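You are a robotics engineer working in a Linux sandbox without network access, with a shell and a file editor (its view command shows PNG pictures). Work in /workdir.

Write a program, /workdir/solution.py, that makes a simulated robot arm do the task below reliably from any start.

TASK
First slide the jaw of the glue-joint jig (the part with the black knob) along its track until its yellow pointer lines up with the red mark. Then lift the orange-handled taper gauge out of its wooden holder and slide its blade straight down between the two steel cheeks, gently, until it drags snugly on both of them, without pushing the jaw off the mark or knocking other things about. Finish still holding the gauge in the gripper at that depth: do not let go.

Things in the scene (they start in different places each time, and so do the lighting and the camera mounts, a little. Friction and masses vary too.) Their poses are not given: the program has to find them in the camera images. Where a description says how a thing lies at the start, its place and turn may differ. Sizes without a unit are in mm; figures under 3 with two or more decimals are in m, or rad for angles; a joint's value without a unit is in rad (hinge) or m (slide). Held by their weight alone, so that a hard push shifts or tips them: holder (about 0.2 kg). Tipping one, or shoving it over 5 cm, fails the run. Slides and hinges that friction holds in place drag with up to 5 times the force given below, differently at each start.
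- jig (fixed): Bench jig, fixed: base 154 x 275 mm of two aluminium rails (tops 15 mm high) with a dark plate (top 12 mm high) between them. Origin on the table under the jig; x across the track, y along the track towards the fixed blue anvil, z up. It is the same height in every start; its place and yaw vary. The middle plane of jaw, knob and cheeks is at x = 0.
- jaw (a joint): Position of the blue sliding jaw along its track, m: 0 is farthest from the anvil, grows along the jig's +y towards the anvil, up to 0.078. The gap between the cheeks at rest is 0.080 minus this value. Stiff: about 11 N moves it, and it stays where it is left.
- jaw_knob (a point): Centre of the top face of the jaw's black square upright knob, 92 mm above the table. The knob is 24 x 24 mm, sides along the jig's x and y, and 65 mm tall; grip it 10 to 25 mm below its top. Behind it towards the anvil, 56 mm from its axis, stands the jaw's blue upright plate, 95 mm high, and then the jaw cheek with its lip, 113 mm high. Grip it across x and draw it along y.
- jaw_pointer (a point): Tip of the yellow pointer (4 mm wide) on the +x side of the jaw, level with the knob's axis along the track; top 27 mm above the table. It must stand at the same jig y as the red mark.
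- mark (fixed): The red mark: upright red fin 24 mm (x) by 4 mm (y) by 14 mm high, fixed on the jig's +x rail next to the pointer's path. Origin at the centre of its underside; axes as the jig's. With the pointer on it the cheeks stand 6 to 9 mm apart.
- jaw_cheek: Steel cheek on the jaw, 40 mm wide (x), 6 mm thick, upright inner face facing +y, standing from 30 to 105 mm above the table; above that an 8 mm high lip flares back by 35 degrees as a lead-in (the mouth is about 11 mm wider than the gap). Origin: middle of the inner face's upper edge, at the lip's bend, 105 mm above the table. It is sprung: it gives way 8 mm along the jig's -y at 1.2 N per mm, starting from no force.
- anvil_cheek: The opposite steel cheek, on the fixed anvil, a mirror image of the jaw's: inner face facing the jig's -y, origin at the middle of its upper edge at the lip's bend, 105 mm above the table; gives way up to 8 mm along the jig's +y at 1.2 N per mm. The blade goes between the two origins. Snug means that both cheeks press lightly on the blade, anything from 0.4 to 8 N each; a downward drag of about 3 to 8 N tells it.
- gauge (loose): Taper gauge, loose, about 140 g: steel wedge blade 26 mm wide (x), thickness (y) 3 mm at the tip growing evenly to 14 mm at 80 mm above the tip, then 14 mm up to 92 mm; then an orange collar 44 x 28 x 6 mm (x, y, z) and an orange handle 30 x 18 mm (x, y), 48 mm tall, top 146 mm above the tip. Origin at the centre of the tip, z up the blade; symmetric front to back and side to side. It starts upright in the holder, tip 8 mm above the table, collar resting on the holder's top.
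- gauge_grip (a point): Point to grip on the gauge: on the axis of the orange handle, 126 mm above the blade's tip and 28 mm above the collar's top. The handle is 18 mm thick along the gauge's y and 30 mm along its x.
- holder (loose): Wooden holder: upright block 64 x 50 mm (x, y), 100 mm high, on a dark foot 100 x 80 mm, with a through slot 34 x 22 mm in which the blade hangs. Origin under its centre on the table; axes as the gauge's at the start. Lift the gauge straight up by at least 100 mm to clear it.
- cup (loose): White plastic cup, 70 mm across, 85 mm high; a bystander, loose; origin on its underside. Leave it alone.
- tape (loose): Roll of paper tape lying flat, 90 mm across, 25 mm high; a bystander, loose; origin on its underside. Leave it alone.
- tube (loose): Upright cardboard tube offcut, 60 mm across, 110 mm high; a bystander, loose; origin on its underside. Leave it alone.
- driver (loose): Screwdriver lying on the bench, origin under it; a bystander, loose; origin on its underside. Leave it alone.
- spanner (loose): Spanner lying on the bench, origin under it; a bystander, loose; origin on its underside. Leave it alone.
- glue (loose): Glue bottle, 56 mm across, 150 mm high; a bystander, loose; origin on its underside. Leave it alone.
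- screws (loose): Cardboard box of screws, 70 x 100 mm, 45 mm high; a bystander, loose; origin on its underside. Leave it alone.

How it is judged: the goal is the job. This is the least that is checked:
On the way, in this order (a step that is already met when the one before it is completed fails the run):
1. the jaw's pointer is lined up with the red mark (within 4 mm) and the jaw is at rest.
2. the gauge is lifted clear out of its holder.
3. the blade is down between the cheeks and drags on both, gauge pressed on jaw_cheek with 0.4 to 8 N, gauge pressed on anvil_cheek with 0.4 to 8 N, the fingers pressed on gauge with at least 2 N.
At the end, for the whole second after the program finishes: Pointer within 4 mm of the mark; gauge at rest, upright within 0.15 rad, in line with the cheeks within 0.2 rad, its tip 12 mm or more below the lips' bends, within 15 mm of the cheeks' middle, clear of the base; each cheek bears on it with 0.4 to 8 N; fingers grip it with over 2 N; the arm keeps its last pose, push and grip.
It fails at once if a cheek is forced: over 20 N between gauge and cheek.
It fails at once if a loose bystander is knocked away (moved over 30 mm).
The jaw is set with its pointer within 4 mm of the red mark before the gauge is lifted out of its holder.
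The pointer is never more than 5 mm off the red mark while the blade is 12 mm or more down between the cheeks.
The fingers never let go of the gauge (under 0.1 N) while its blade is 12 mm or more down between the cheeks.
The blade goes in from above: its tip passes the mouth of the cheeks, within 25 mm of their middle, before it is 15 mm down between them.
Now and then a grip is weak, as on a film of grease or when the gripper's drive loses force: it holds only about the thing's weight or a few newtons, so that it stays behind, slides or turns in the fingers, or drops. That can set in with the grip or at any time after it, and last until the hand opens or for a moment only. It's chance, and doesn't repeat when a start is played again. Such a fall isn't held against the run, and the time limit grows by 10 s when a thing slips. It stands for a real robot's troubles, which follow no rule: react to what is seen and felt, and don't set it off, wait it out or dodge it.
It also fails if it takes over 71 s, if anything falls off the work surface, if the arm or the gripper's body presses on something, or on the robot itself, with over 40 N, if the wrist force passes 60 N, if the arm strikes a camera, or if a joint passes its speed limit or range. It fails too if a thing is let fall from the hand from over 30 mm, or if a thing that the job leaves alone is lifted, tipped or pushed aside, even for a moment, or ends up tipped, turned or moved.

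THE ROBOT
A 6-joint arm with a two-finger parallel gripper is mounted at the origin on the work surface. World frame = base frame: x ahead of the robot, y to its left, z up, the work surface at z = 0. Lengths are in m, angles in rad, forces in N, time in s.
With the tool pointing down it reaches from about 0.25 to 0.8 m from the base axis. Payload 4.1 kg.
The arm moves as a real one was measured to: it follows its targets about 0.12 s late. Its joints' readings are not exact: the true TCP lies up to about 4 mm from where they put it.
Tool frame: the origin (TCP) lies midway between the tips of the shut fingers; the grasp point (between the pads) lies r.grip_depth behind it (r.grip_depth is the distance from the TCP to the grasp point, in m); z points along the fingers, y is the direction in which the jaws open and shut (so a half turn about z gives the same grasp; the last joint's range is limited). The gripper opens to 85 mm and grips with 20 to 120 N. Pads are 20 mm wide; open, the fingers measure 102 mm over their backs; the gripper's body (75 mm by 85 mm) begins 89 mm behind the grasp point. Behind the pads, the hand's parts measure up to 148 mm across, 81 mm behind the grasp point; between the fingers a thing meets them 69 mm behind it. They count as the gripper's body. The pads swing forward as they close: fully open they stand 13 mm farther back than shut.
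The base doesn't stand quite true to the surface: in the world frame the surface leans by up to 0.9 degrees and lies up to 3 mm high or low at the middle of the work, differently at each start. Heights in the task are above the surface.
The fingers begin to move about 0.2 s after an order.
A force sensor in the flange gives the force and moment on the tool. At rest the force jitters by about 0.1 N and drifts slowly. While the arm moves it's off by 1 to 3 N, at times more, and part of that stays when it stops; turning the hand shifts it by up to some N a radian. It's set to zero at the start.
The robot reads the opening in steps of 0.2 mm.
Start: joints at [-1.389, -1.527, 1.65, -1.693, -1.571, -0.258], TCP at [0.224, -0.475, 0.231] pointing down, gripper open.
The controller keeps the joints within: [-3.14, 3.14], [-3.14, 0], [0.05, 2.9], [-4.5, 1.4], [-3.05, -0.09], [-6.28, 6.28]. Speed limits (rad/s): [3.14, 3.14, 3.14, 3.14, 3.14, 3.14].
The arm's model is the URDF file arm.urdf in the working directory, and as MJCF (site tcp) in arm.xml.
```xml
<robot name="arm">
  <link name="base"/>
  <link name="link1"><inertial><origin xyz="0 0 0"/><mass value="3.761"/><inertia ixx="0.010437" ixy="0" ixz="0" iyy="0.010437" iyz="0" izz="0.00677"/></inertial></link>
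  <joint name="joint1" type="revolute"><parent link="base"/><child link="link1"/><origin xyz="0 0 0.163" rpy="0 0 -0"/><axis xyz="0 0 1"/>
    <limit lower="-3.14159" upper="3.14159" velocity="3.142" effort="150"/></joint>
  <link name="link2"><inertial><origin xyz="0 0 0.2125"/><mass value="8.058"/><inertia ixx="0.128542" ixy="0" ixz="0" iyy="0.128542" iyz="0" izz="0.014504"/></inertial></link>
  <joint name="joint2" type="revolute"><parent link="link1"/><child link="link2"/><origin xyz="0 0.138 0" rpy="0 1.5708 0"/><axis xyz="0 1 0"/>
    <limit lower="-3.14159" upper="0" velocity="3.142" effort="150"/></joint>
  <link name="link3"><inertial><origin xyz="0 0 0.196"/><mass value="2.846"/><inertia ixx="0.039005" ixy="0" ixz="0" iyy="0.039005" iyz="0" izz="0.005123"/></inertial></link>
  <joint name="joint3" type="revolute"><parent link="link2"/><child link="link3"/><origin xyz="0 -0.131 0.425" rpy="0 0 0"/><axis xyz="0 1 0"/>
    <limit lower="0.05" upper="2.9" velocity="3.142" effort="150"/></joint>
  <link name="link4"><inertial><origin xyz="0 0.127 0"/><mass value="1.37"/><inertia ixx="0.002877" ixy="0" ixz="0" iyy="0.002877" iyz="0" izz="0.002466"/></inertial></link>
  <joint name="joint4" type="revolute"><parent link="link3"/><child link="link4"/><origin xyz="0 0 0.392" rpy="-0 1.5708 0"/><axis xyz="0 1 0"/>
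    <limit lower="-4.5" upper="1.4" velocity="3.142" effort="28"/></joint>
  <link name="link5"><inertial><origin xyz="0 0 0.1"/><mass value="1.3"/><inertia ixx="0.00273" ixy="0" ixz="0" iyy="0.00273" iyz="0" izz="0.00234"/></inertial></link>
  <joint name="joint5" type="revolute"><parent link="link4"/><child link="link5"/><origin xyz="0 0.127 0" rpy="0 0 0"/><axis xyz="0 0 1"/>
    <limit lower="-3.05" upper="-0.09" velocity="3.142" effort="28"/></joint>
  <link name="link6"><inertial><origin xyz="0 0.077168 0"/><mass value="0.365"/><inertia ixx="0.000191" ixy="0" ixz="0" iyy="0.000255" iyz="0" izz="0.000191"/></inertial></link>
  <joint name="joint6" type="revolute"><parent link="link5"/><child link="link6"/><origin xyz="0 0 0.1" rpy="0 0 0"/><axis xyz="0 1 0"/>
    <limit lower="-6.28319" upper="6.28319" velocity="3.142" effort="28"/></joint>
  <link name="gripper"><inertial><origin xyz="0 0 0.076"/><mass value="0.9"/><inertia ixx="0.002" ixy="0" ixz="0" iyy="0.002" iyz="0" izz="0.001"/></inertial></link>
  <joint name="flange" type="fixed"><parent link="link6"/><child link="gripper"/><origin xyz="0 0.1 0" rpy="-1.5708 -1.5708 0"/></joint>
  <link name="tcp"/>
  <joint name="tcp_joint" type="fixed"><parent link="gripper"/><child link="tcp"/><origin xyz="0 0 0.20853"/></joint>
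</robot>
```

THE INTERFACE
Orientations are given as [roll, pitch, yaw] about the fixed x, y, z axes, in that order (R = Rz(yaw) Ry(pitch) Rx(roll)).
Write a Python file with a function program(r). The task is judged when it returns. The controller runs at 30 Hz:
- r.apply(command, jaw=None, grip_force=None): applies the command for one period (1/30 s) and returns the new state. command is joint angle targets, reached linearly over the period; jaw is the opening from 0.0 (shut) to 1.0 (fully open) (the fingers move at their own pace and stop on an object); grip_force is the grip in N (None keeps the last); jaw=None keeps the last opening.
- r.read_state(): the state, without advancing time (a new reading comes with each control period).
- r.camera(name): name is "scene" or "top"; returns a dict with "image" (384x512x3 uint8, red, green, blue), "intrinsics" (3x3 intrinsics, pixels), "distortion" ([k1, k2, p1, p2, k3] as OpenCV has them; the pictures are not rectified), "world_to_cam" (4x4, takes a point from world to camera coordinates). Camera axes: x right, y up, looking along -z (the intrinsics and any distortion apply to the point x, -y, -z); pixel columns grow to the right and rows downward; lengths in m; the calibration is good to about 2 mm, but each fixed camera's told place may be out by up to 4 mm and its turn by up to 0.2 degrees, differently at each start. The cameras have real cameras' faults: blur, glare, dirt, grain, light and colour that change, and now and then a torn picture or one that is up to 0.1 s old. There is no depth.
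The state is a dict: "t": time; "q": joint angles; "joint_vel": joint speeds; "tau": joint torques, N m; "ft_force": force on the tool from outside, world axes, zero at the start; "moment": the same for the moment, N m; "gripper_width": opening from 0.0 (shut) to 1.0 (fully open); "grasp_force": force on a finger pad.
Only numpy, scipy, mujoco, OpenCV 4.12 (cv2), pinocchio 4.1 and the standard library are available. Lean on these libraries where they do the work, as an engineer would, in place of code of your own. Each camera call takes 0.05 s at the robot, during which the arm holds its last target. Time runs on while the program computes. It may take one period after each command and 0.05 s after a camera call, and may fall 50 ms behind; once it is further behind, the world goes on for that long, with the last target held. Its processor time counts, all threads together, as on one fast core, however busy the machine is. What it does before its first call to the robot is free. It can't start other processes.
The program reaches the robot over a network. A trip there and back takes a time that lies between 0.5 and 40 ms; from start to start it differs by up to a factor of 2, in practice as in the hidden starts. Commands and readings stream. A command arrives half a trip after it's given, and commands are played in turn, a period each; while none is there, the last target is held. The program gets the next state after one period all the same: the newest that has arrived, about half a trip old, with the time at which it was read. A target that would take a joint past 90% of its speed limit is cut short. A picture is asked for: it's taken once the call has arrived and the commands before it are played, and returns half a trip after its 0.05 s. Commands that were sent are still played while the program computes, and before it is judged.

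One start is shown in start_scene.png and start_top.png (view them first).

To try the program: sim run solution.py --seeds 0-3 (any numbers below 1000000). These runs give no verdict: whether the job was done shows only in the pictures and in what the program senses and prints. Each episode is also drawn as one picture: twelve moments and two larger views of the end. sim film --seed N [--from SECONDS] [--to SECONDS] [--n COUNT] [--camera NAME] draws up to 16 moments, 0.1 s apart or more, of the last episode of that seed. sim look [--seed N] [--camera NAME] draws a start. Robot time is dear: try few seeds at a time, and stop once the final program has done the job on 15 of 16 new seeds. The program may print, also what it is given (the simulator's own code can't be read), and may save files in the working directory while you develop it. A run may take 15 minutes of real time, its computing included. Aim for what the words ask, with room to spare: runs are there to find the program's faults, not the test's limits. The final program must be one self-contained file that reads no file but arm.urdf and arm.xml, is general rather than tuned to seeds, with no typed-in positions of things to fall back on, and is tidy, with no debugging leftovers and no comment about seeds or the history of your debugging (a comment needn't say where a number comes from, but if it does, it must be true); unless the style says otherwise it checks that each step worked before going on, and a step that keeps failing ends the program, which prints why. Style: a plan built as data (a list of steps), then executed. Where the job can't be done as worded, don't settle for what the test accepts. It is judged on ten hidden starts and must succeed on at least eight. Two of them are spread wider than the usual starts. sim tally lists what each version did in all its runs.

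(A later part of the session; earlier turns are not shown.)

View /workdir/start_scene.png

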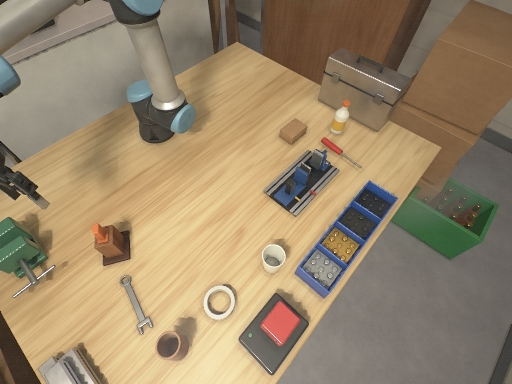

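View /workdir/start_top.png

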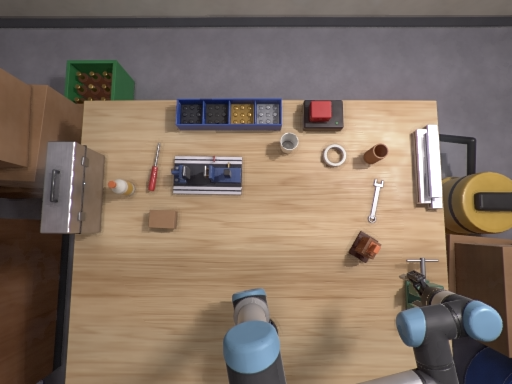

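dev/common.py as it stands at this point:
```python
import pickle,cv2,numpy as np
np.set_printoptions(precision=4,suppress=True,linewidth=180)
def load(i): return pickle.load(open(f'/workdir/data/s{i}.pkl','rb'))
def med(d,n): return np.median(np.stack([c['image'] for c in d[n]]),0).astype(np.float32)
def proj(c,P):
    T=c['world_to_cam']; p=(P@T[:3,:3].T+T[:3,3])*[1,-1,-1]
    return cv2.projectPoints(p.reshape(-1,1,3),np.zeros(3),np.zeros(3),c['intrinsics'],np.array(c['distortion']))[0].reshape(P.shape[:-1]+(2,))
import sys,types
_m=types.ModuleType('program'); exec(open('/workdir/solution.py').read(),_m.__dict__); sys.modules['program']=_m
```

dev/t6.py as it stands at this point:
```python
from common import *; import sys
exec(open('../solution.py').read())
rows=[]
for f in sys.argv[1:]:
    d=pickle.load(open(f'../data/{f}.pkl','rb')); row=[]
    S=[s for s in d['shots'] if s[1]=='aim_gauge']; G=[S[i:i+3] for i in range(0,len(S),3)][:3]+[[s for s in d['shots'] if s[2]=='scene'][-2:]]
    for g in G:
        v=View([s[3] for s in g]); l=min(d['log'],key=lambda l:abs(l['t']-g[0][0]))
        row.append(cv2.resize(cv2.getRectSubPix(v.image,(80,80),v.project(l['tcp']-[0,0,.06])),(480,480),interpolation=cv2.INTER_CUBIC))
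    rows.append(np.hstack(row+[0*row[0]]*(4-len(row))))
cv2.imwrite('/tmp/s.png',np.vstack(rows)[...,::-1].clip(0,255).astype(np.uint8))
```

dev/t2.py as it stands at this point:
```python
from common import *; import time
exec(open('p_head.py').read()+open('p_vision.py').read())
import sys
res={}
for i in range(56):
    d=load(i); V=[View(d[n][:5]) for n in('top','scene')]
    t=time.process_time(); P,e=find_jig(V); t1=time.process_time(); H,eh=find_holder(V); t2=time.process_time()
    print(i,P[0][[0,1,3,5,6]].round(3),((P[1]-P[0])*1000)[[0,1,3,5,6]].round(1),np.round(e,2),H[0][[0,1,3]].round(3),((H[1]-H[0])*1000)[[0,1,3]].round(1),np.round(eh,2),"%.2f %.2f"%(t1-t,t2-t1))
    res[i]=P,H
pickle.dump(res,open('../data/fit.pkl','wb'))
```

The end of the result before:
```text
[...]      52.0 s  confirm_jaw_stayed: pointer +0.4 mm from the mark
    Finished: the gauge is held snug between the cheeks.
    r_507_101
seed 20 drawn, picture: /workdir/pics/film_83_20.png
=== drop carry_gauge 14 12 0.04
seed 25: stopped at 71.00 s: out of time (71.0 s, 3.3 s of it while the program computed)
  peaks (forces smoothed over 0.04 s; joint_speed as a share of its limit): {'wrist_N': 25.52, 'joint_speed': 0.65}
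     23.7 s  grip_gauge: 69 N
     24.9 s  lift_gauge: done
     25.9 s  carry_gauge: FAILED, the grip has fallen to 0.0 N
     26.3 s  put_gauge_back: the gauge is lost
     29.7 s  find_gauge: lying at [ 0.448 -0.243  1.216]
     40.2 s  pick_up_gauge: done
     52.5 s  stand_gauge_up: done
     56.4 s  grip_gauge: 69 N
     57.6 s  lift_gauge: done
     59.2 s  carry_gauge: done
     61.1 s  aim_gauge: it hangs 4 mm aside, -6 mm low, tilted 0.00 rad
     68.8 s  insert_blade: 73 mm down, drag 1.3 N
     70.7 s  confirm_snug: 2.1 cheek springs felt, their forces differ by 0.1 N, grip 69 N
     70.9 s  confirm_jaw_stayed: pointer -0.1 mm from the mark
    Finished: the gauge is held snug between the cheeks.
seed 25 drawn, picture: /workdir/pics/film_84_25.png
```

```bash
cd /workdir/dev; cat > t9.py <<'E'
from common import *
exec(open('../solution.py').read())
res=pickle.load(open('../data/fit.pkl','rb')); o=[]
for i,(P,H) in res.items():
    d=load(i); k=np.mean([p[KNOB] for p in P])
    o.append(np.ravel([(lambda r:((r[0]-k)*1000,r[1]))(find_pointer(View(d[n][3:6]),p)) for n,p in zip(CAMERAS,P)]))
o=np.array(o); print(o.mean(0),o.std(0),o.min(0),o.max(0),sep='\n'); print([(i,r) for i,r in enumerate(o) if abs(r[[0,2]]).max()>1.3 or r[[1,3]].min()<.55])
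E
OMP_NUM_THREADS=1 python t9.py; cd ..; sim film --seed 25 --from 25 --to 56 --n 16
```

View /workdir/pics/film_84_25.png

```bash
cd /workdir; awk 'length>100{print FILENAME": "FNR": "length}' solution.py; wc -l solution.py; sed -n '/^# What is known/,$p' solution.py
```

```text
[-0.3854  0.9356  0.8772  0.8782]
[0.52   0.0287 9.7214 0.0721]
[-1.3663  0.8338 -2.2812  0.5246]
[ 0.9872  0.971  72.8337  0.9449]
[(5, array([-0.0042,  0.9171, 72.8337,  0.5246])), (9, array([-0.5995,  0.9307, -1.6848,  0.787 ])), (17, array([-0.3359,  0.9369, -1.4222,  0.7966])), (37, array([-1.3663,  0.9443, -0.2953,  0.8839])), (40, array([-0.5435,  0.8846, -2.2812,  0.8762])), (44, array([-1.3568,  0.9608, -0.0321,  0.8837])), (46, array([-1.0912,  0.8338, -1.6785,  0.8368])), (51, array([-0.5876,  0.8967, -1.4626,  0.7844]))]
picture: /workdir/pics/part_1_25.png
```

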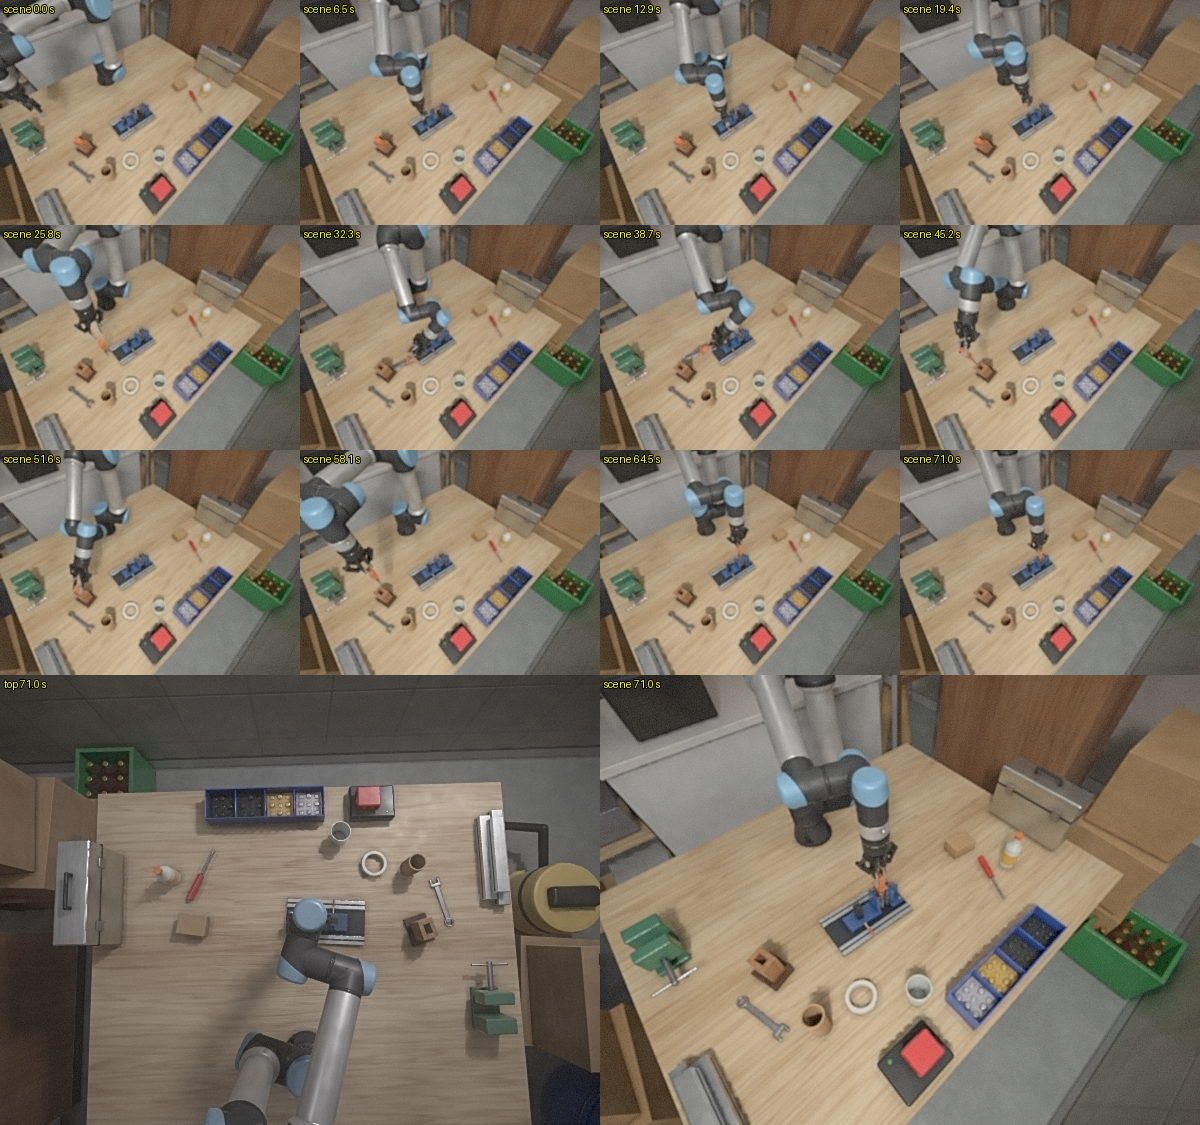

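```text
solution.py: 86: 101
1144 solution.py
# What is known of the scene, and finding it out.
# ----------------------------------------------------------------------------------------------
CLEAR_HEIGHT = 0.21         # of the grasp point, with an empty hand
CARRY_HEIGHT = 0.16 + GAUGE_GRIP
GOOD_FIT = 0.4


class Job:
    def __init__(self, robot):
        self.arm = Arm(robot)
        self.first_views = None
        self.jig_seen = None            # the jig's pose in each camera
        self.holder_seen = None         # the holder's pose in the cameras' coordinates
        self.jig = None                 # the jig's pose in the arm's coordinates
        self.correction = np.zeros(3)   # from the cameras' coordinates to the arm's
        self.gauge_is = "standing"      # or "held", "lost", "lying", "picked up"
        self.gauge = None               # pose of its grip point while it stands or lies
        self.hang = np.zeros(3)         # from the grasp point to the held gauge's grip point
        self.weak_periods = 0
        self.depth_wanted = SNUG_DEPTH

    def shift_jig(self, axis, distance):
        change = distance * turn(self.jig[YAW])[:, axis]
        self.jig[:3] += change
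        self.correction += change

    def in_jig(self, point):
        return (point - self.jig[:3]) @ turn(self.jig[YAW])

    def for_arm(self, pose, rise=0.0):
        """A pose from the cameras in the arm's coordinates, raised by rise.

        The bench leans and its height is felt only at the jig, so half of that part is applied.
        """
        return pose + make_pose(self.correction * (1, 1, 0.5) + rise * UP, 0)

    def holder_grip(self):
        return self.for_arm(self.holder_seen, GAUGE_REST + GAUGE_GRIP)


def combine(name, poses, fits, least=GOOD_FIT):
    """One pose from those of the cameras that see the thing well."""
    poses = np.array([pose for pose, explained in zip(poses, fits) if explained > least])
    if len(poses) == 0:
        raise Failed(f"nothing in the pictures looks like the {name}")
    if np.ptp(poses[:, :2], axis=0).max() > 0.025:
        raise Failed(f"the cameras disagree about the {name}")
    return poses.mean(0)


def survey(job):
    job.first_views = job.arm.look(count=5)
    job.jig_seen, fits = find_jig(job.first_views)
    job.jig = combine("jig", job.jig_seen, fits)
    mark = np.average([pose[MARK] for pose in job.jig_seen], weights=np.power(fits, 4) * (2, 1))
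    job.jig[MARK] = np.clip(mark, MARK_MIDDLE - 0.002, MARK_MIDDLE + 0.002)
    job.holder_seen = combine("holder", *find_holder(job.first_views))
    return (f"jig at {np.round(job.jig[[X, Y, YAW]], 3)}, "
            f"holder at {np.round(job.holder_seen[[X, Y, YAW]], 3)}, {pointer_report(job)}")


# ----------------------------------------------------------------------------------------------
# Setting the jaw.
# ----------------------------------------------------------------------------------------------
KNOB_GRIP = KNOB_TOP - 0.017
KNOB_OPENING, KNOB_SQUEEZE = 0.050, 100.0
POINTER_AIM, POINTER_TOLERANCE = 0.001, 0.0025
KNOB_FLEX = 0.00003         # m per N at the knob that the joints' readings do not show


def feel_knob(job):
    """Touch the knob's top, back and side, and move the jig's pose to where they are felt."""
    arm, jig = job.arm, job.jig
    knob, tips = jig[KNOB], arm.robot.grip_depth

    def feel(axis, sign, expected):
        contact = arm.touch(sign * turn(jig[YAW])[:, axis], 0.028)
        if contact is None:
            raise Failed("nothing is felt where the cameras saw the knob")
        job.shift_jig(axis, job.in_jig(contact)[axis] - expected)

    arm.opening = 0.0
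    arm.travel(place(jig, [0, knob, KNOB_TOP + tips + 0.013]), arm.facing(jig[YAW] + np.pi / 2),
               CLEAR_HEIGHT)
    feel(Z, -1, KNOB_TOP + tips)
    back = knob - (KNOB_WIDTH + PAD_WIDTH) / 2
    arm.travel(place(jig, [0, back - 0.014, KNOB_TOP + tips - 0.010]), None, arm.target[Z])
    feel(Y, 1, back)
    arm.open(KNOB_OPENING)
    arm.move(place(jig, [0, knob, KNOB_GRIP]), limit=10)
    feel(X, 1, (arm.width - KNOB_WIDTH) / 2)
    return f"it is {np.round(1000 * job.correction, 1)} mm from where the cameras put it"


def pointer_short(job):
    return job.jig[MARK] - job.jig[KNOB]


def pointer_report(job):
    return f"pointer {-1000 * pointer_short(job):+.1f} mm from the mark"


def read_pointer(job, cameras=("scene",)):
    """Update the knob's place from pictures; returns whether the pointer could be seen."""
    knobs, fits = np.transpose([find_pointer(view, job.jig_seen[CAMERAS.index(name)])
                                for name, view in zip(cameras, job.arm.look(cameras))])
    if fits.max() > GOOD_FIT:
        job.jig[KNOB] = np.average(knobs, weights=(fits > GOOD_FIT) * fits ** 4)
    return fits.max() > GOOD_FIT


def grip_knob(job):
    arm, jig = job.arm, job.jig
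    point = place(jig, [0, jig[KNOB], KNOB_GRIP])
    arm.open(KNOB_OPENING)
    if np.linalg.norm(arm.target - point) > 0.05:
        arm.travel(point, arm.facing(jig[YAW] + np.pi / 2), CLEAR_HEIGHT)
    else:
        arm.move(point, limit=10)
    arm.tare()
    arm.close_on(KNOB_WIDTH, KNOB_SQUEEZE, YIELD_RATE)
    return f"{arm.grip:.0f} N"


def draw_knob(job):
    """Draw the gripped knob to the mark, giving way across the track; returns the drag."""
    arm, short = job.arm, pointer_short(job)
    track = np.sign(short) * turn(job.jig[YAW])[:, Y]
    start, first_knob, drags, slack = arm.position, job.jig[KNOB], [], 0.0
    for _ in range(round(10 / PERIOD)):
        drags.append(-arm.force @ track)
        drawn = (arm.position - start) @ track - KNOB_FLEX * drags[-1]
        job.jig[KNOB] = first_knob + np.sign(short) * drawn
        if drawn > abs(short) - 0.0003:
            break
        speed = np.clip(2.5 * (abs(short) - drawn), 0.003,
                        np.interp(drags[-1], (25, 50), (0.03, 0.01)))
        slack = slack + speed * PERIOD if drags[-1] < 5 else 0.0
        if slack > 0.011 or arm.width < KNOB_WIDTH - 0.010:
            raise Failed("the fingers slid along the knob")
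        if np.linalg.norm(arm.force) > 57:
            arm.back_off(0.0)
            raise Failed("the jaw is jammed")
        arm.tick(speed * track + YIELD_RATE * (arm.force + drags[-1] * track))
    else:
        raise Failed("the jaw does not follow the hand")
    for _ in range(15):
        arm.tick(1.3 * YIELD_RATE * arm.force)
    return np.median(drags)


def slide_jaw(job):
    drag = draw_knob(job)
    read_pointer(job)
    if POINTER_AIM < abs(pointer_short(job)) < 0.004:
        draw_knob(job)
        read_pointer(job)
    if abs(pointer_short(job)) > 1.5 * POINTER_AIM:
        raise Failed(pointer_report(job))
    return f"drag {drag:.0f} N, {pointer_report(job)}"


def let_go_of_knob(job):
    job.arm.open(KNOB_OPENING)
    read_pointer(job)


def confirm_pointer(job):
    """Leave the jig, and read the pointer with both cameras from above the gauge."""
    arm = job.arm
    job.gauge = job.holder_grip()
    arm.open(KNOB_OPENING)
    arm.travel(np.append(job.gauge[:2], CLEAR_HEIGHT), arm.facing(job.gauge[YAW]), CLEAR_HEIGHT)
    if not read_pointer(job, CAMERAS):
        go_home(job)
        if not read_pointer(job, CAMERAS):
            raise Failed("the pointer cannot be seen")
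    if abs(pointer_short(job)) > POINTER_TOLERANCE:
        raise Failed(pointer_report(job))
    return pointer_report(job)


def go_home(job):
    """Back to the starting pose, which is out of both cameras' way."""
    arm = job.arm
    arm.travel(arm.home.translation, arm.home.rotation, arm.home.translation[Z])


# ----------------------------------------------------------------------------------------------
# Taking the gauge and sliding it in.
# ----------------------------------------------------------------------------------------------
HANDLE_THICKNESS, HANDLE_WIDTH = 0.018, 0.030
GAUGE_OPENING, GAUGE_SQUEEZE = 0.050, 70.0
FEEBLE_GRIP = 4.0
SNUG_DEPTH, SNUG_DRAG = 0.073, 4.0
CHEEK_STIFFNESS = 1200.0
BLADE_FLEX = 0.00012        # m per N at the blade that the joints' readings do not show


def check_presence(job):
    if job.arm.width < HANDLE_THICKNESS / 2:
        job.gauge_is = "lost"
        raise Failed("the gauge has slipped out of the fingers")


def check_hold(job, least=FEEBLE_GRIP):
    check_presence(job)
    job.weak_periods = job.weak_periods + 1 if job.arm.grip < least else 0
    if job.weak_periods > 5:
        raise Failed(f"the grip has fallen to {job.arm.grip:.1f} N")


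def grip_gauge(job):
    arm = job.arm
    arm.open(GAUGE_OPENING)
    if np.linalg.norm(arm.target[:2] - job.gauge[:2]) > 0.008:
        height = max(CLEAR_HEIGHT, job.gauge[Z] + 0.07)
        arm.travel(np.append(job.gauge[:2], height), arm.facing(job.gauge[YAW]), height)
    arm.move(job.gauge[:3], arm.facing(job.gauge[YAW]), speed=0.08, limit=10)
    arm.wait(0.1)
    arm.close_on(HANDLE_THICKNESS, GAUGE_SQUEEZE)
    job.gauge_is, job.hang, job.weak_periods = "held", np.zeros(3), 0
    return f"{arm.grip:.0f} N"


def aim_higher(job):
    """Fingers that stand too far apart have closed on the collar."""
    if job.arm.width > HANDLE_THICKNESS + 0.003:
        job.gauge[Z] += 0.008
    elif job.arm.width < HANDLE_THICKNESS / 2:
        look_again(job)


def lift_gauge(job):
    job.arm.rise_to(CARRY_HEIGHT, speed=0.12, watch=lambda: check_hold(job, GAUGE_SQUEEZE / 2))


def blade_point(job, depth):
    """Where the grasp point is when the blade's tip is this far down between the cheeks."""
    middle = (ANVIL_FACE + job.jig[KNOB] + JAW_FACE) / 2
    return place(job.jig, [0, middle, BEND_HEIGHT - depth + GAUGE_GRIP]) - job.hang


def blade_depth(job):
    return blade_point(job, 0.0)[Z] - job.arm.position[Z]


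def carry_gauge(job):
    above = np.append(blade_point(job, 0.0)[:2], CARRY_HEIGHT)
    job.arm.travel(above, job.arm.facing(job.jig[YAW]), CARRY_HEIGHT, speed=0.25,
                   watch=lambda: check_hold(job))


def sight_gauge(job, yaw, expected=(0, 0, 0), edgewise=False):
    """Look how the gauge hangs and turn the hand until it is upright; None if it is not seen."""
    arm, scene = job.arm, CAMERAS.index("scene")
    for _ in range(3):
        arm.wait(0.2)
        point = arm.position + expected + job.jig_seen[scene][:3] - job.jig[:3]
        pose, explained = find_held_gauge(arm.look(["scene"])[0], job.first_views[scene], point,
                                          yaw, edgewise)
        check_hold(job)
        if explained < 0.12:
            return None
        if abs(pose[TILT]) < 0.06:
            return pose
        arm.move(arm.target, pin.exp3(-pose[TILT] * turn(yaw)[:, Y]) @ arm.rotation)
    raise Failed("the gauge does not stay upright")


def aim_gauge(job):
    """Make up for a gauge that has slid or turned in the fingers, and bring it over the mouth."""
    pose = sight_gauge(job, job.jig[YAW])
    if pose is None:
        outcome = "not seen clearly, taken to sit as it was gripped"
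    else:
        # One camera tells a step aside poorly from one along the track, so half of it is applied.
        # The collar keeps the gauge from sitting much higher than it should.
        job.hang = turn(job.jig[YAW]) @ (0.5 * pose[ASIDE], 0, -max(pose[BELOW], -0.007))
        outcome = (f"it hangs {1000 * pose[ASIDE]:.0f} mm aside, {1000 * pose[BELOW]:.0f} mm low, "
                   f"tilted {pose[TILT]:.2f} rad")
    job.arm.move(blade_point(job, -0.020), speed=0.06, watch=lambda: check_hold(job))
    job.arm.tare()
    job.depth_wanted = SNUG_DEPTH
    return outcome


def cheek_push(job):
    """By how much the jaw's cheek presses harder than the anvil's."""
    lever = GAUGE_GRIP - job.hang[Z] - blade_depth(job)
    return job.arm.side_force(lever) @ turn(job.jig[YAW])[:, Y]


def centre_blade(job, sinking=0.0):
    """One period of moving along the track towards equal force on both cheeks."""
    sideways = np.clip(0.002 * cheek_push(job), -0.01, 0.01)
    job.arm.tick(sideways * turn(job.jig[YAW])[:, Y] - sinking * UP)
    check_hold(job)


def insert_blade(job):
    """Down until the blade drags or its taper is nearly used up, slowest as the collar nears."""
    arm, drag = job.arm, 0.0
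    while blade_depth(job) < job.depth_wanted and drag < SNUG_DRAG:
        centre_blade(job, np.interp(blade_depth(job), (0.0, 0.005, 0.05, 0.06),
                                    (0.012, 0.018, 0.018, 0.008)))
        drag += 0.3 * (arm.force[Z] - drag)
        if np.linalg.norm((arm.target - blade_point(job, 0.0))[:2]) > 0.008:
            raise Failed("the blade is being led past the cheeks")
    arm.back_off(0.003 * UP if drag >= SNUG_DRAG else 0.0)
    if blade_depth(job) < 0.02:
        raise Failed("the blade was stopped at the mouth")
    for _ in range(15):
        centre_blade(job)
    return f"{1000 * blade_depth(job):.0f} mm down, drag {drag:.1f} N"


def confirm_snug(job):
    """Sway the centred blade by 1 mm: two springs are felt only if both cheeks bear on it."""
    arm, track = job.arm, turn(job.jig[YAW])[:, Y]
    middle, samples = arm.target, []
    for side in (1, -1):
        arm.move(middle + 0.001 * side * track)
        arm.wait(0.3)
        samples.append((arm.position @ track, cheek_push(job)))
    arm.move(middle)
    arm.wait(0.2)
    for _ in range(10):
        centre_blade(job)
    shift, push = np.subtract(*samples)
    springs = -push / (shift + BLADE_FLEX * push) / CHEEK_STIFFNESS
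    outcome = (f"{springs:.1f} cheek springs felt, their forces differ by "
               f"{abs(cheek_push(job)):.1f} N, grip {arm.grip:.0f} N")
    if springs < 1.6 or abs(cheek_push(job)) > 1.0 or arm.grip < FEEBLE_GRIP:
        raise Failed(outcome)
    return outcome


def aim_deeper(job):
    job.depth_wanted = blade_depth(job) + 0.006


def confirm_jaw_stayed(job):
    if not read_pointer(job):
        return "the pointer is hidden"
    if abs(pointer_short(job)) > 0.004:
        raise Failed(pointer_report(job))
    return pointer_report(job)


# ----------------------------------------------------------------------------------------------
# After a slip.
# ----------------------------------------------------------------------------------------------
LEAN = np.pi / 4            # between the hand and a gauge that is picked up lying


def set_down(job, point, doubt):
    """Lower the gauge till it rests, with the hand within doubt of the point, and let go."""
    arm = job.arm
    if arm.target[Z] > point[Z] + doubt:
        arm.move(point + doubt * UP, speed=0.06, limit=6, watch=lambda: check_presence(job))
    contact = arm.touch(-UP, arm.target[Z] - point[Z] + 0.003)
    if contact is not None:
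        arm.move(contact + 0.001 * UP)
    check_presence(job)
    arm.open(GAUGE_OPENING)
    job.gauge_is = "standing"


def lower_into_holder(job, doubt):
    """Feel for the slot with the held gauge, which is upright above the holder, and set it down."""
    arm, job.gauge = job.arm, job.holder_grip()
    for aside in (0.0, 0.004, -0.004):
        point = place(job.gauge, [aside, 0, 0]) - job.hang
        start = point + (HOLDER_TOP - GAUGE_REST + doubt) * UP
        arm.travel(start, None, start[Z], speed=0.08)
        if arm.touch(-UP, doubt + 0.007) is None:
            return set_down(job, point, doubt)
    raise Failed("the blade does not find the holder's slot")


def put_gauge_back(job):
    """If the gauge is still in the hand, return it to the holder to be gripped afresh."""
    arm, rest = job.arm, job.holder_grip()
    try:
        check_presence(job)
        if np.linalg.norm(arm.target[:2] - job.gauge[:2]) < 0.002:
            set_down(job, job.gauge[:3], 0.025)
        else:
            jaws = arm.rotation[:, Y]
            swing = turn((rest[YAW] - np.arctan2(jaws[Y], jaws[X])) % np.pi - np.pi / 2)
            job.hang = swing @ job.hang
            arm.travel(np.append(rest[:2], CARRY_HEIGHT), swing @ arm.rotation, CARRY_HEIGHT,
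                       speed=0.2, watch=lambda: check_presence(job))
            lower_into_holder(job, 0.025)
    except Failed:
        if job.gauge_is != "lost":
            raise
    return f"the gauge is {job.gauge_is}"


def look_again(job):
    job.gauge_is = "lost"


def find_gauge(job):
    """Look where the gauge has got to: in the holder, between the cheeks or on the bench."""
    job.arm.open(GAUGE_OPENING)
    go_home(job)
    views = job.arm.look()
    handle = find_new_orange(views, job.first_views)
    cheeks = blade_point(job, 0.0) + job.hang

    def stands_at(point):
        return handle[Z] > HOLDER_TOP and np.linalg.norm(handle[:2] - point[:2]) < 0.025

    if handle is None or stands_at(job.holder_seen):
        job.holder_seen = combine("holder", *find_holder(views))
        job.gauge_is, job.gauge = "standing", job.holder_grip()
        return "in the holder"
    if stands_at(cheeks):
        x, _, z = job.in_jig(handle + job.correction)
        point = place(job.jig, [x, job.in_jig(cheeks)[Y], z + 0.022])
        job.gauge_is, job.gauge = "standing", make_pose(point, job.jig[YAW])
        return "between the cheeks"
    if handle[Z] > LYING_HEIGHT + 0.02:
        raise Failed(f"the gauge has fallen on top of something, at {np.round(handle, 3)}")
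    job.holder_seen = combine("holder", *find_empty_holder(views, job.holder_seen))
    job.gauge = job.for_arm(combine("gauge", *find_lying_gauge(views, handle), least=0.2))
    job.gauge_is = "lying"
    return f"lying at {np.round(job.gauge[[X, Y, YAW]], 3)}"


def pick_up_gauge(job):
    """Grip the lying gauge's handle from the sides, with the hand leaning towards its end."""
    arm, gauge = job.arm, job.gauge
    across = turn(gauge[YAW])[:, Y]
    upright = arm.facing(gauge[YAW])
    arm.open(GAUGE_OPENING + 0.006)
    arm.travel(np.append(gauge[:2], CLEAR_HEIGHT), upright, CLEAR_HEIGHT)
    leaning = pin.exp3(LEAN * across) @ upright
    arm.move(gauge[:3] + 0.06 * UP, leaning)
    arm.move(place(gauge, [0.006, 0, 0.022]), speed=0.06, limit=10)
    bench = arm.touch(-UP, 0.03)
    if bench is None:
        raise Failed("the bench is not felt beside the gauge")
    arm.move(bench + 0.004 * UP)
    arm.close_on(HANDLE_WIDTH, GAUGE_SQUEEZE)
    job.gauge_is = "picked up"
    arm.rise_to(CARRY_HEIGHT, speed=0.15, watch=lambda: check_presence(job))
    arm.move(arm.target, upright, watch=lambda: check_presence(job))


def stand_gauge_up(job):
    """Turn the gauge upright and stand it in the holder, the hand leaning in from the base."""
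    arm, rest = job.arm, job.holder_grip()
    yaw = max(rest[YAW] + np.pi / 2, rest[YAW] - np.pi / 2,
              key=lambda yaw: turn(yaw)[:2, X] @ rest[:2])
    above = np.append(rest[:2], CARRY_HEIGHT)
    for swing in (turn(yaw - job.gauge[YAW]), pin.exp3((LEAN - np.pi / 2) * turn(yaw)[:, Y])):
        arm.move(above, swing @ arm.rotation, watch=lambda: check_presence(job))
    expected = turn(yaw) @ (0.010, 0, 0)
    pose = sight_gauge(job, yaw, expected, edgewise=True)
    if pose is None:
        raise Failed("the gauge cannot be seen in the hand")
    job.hang = expected + turn(yaw) @ (pose[ASIDE] - GAUGE_GRIP * pose[TILT], 0, -pose[BELOW])
    lower_into_holder(job, 0.010)
    arm.move(arm.target - 0.06 * arm.rotation[:, Z])
    arm.rise_to(CLEAR_HEIGHT)


# ----------------------------------------------------------------------------------------------
# The plan. A step runs only if the gauge is in the state "only_if", when that is given. When it
# fails, its remedy is applied and the plan goes on from "resume", until its tries are used up.
# ----------------------------------------------------------------------------------------------
Step = namedtuple("Step", "action tries remedy resume only_if", defaults=(None, None, None))

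PLAN = [
    Step(survey, tries=3),
    Step(feel_knob, tries=2),
    Step(grip_knob, tries=3, remedy=let_go_of_knob),
    Step(slide_jaw, tries=4, remedy=let_go_of_knob, resume=grip_knob),
    Step(confirm_pointer, tries=2, resume=grip_knob),
    Step(find_gauge, tries=2, only_if="lost"),
    Step(pick_up_gauge, tries=2, remedy=look_again, resume=find_gauge, only_if="lying"),
    Step(stand_gauge_up, tries=1, only_if="picked up"),
    Step(grip_gauge, tries=3, remedy=aim_higher, resume=find_gauge),
    Step(lift_gauge, tries=3, remedy=put_gauge_back, resume=find_gauge),
    Step(carry_gauge, tries=3, remedy=put_gauge_back, resume=find_gauge),
    Step(aim_gauge, tries=2, remedy=put_gauge_back, resume=find_gauge),
    Step(insert_blade, tries=2, remedy=put_gauge_back, resume=find_gauge),
    Step(confirm_snug, tries=3, remedy=aim_deeper, resume=insert_blade),
    Step(confirm_jaw_stayed, tries=2),
]


def attempt(job, action):
    """Run one action and print how it went; returns whether it worked."""
    try:
        worked, outcome = True, action(job) or "done"
    except Failed as reason:
        worked, outcome = False, f"FAILED, {reason}"
    print(f"{job.arm.state['t']:5.1f} s  {action.__name__}: {outcome}")
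    return worked


def program(r):
    job, failures, index = Job(r), Counter(), 0
    actions = [step.action for step in PLAN]
    while index < len(PLAN):
        step = PLAN[index]
        if step.only_if not in (None, job.gauge_is) or attempt(job, step.action):
            index += 1
            continue
        failures[step] += 1
        if failures[step] == step.tries or (step.remedy and not attempt(job, step.remedy)):
            print(f"Stopped: {step.action.__name__} does not work, for the reason above.")
            return
        index = actions.index(step.resume or step.action)
    print("Finished: the gauge is held snug between the cheeks.")
```

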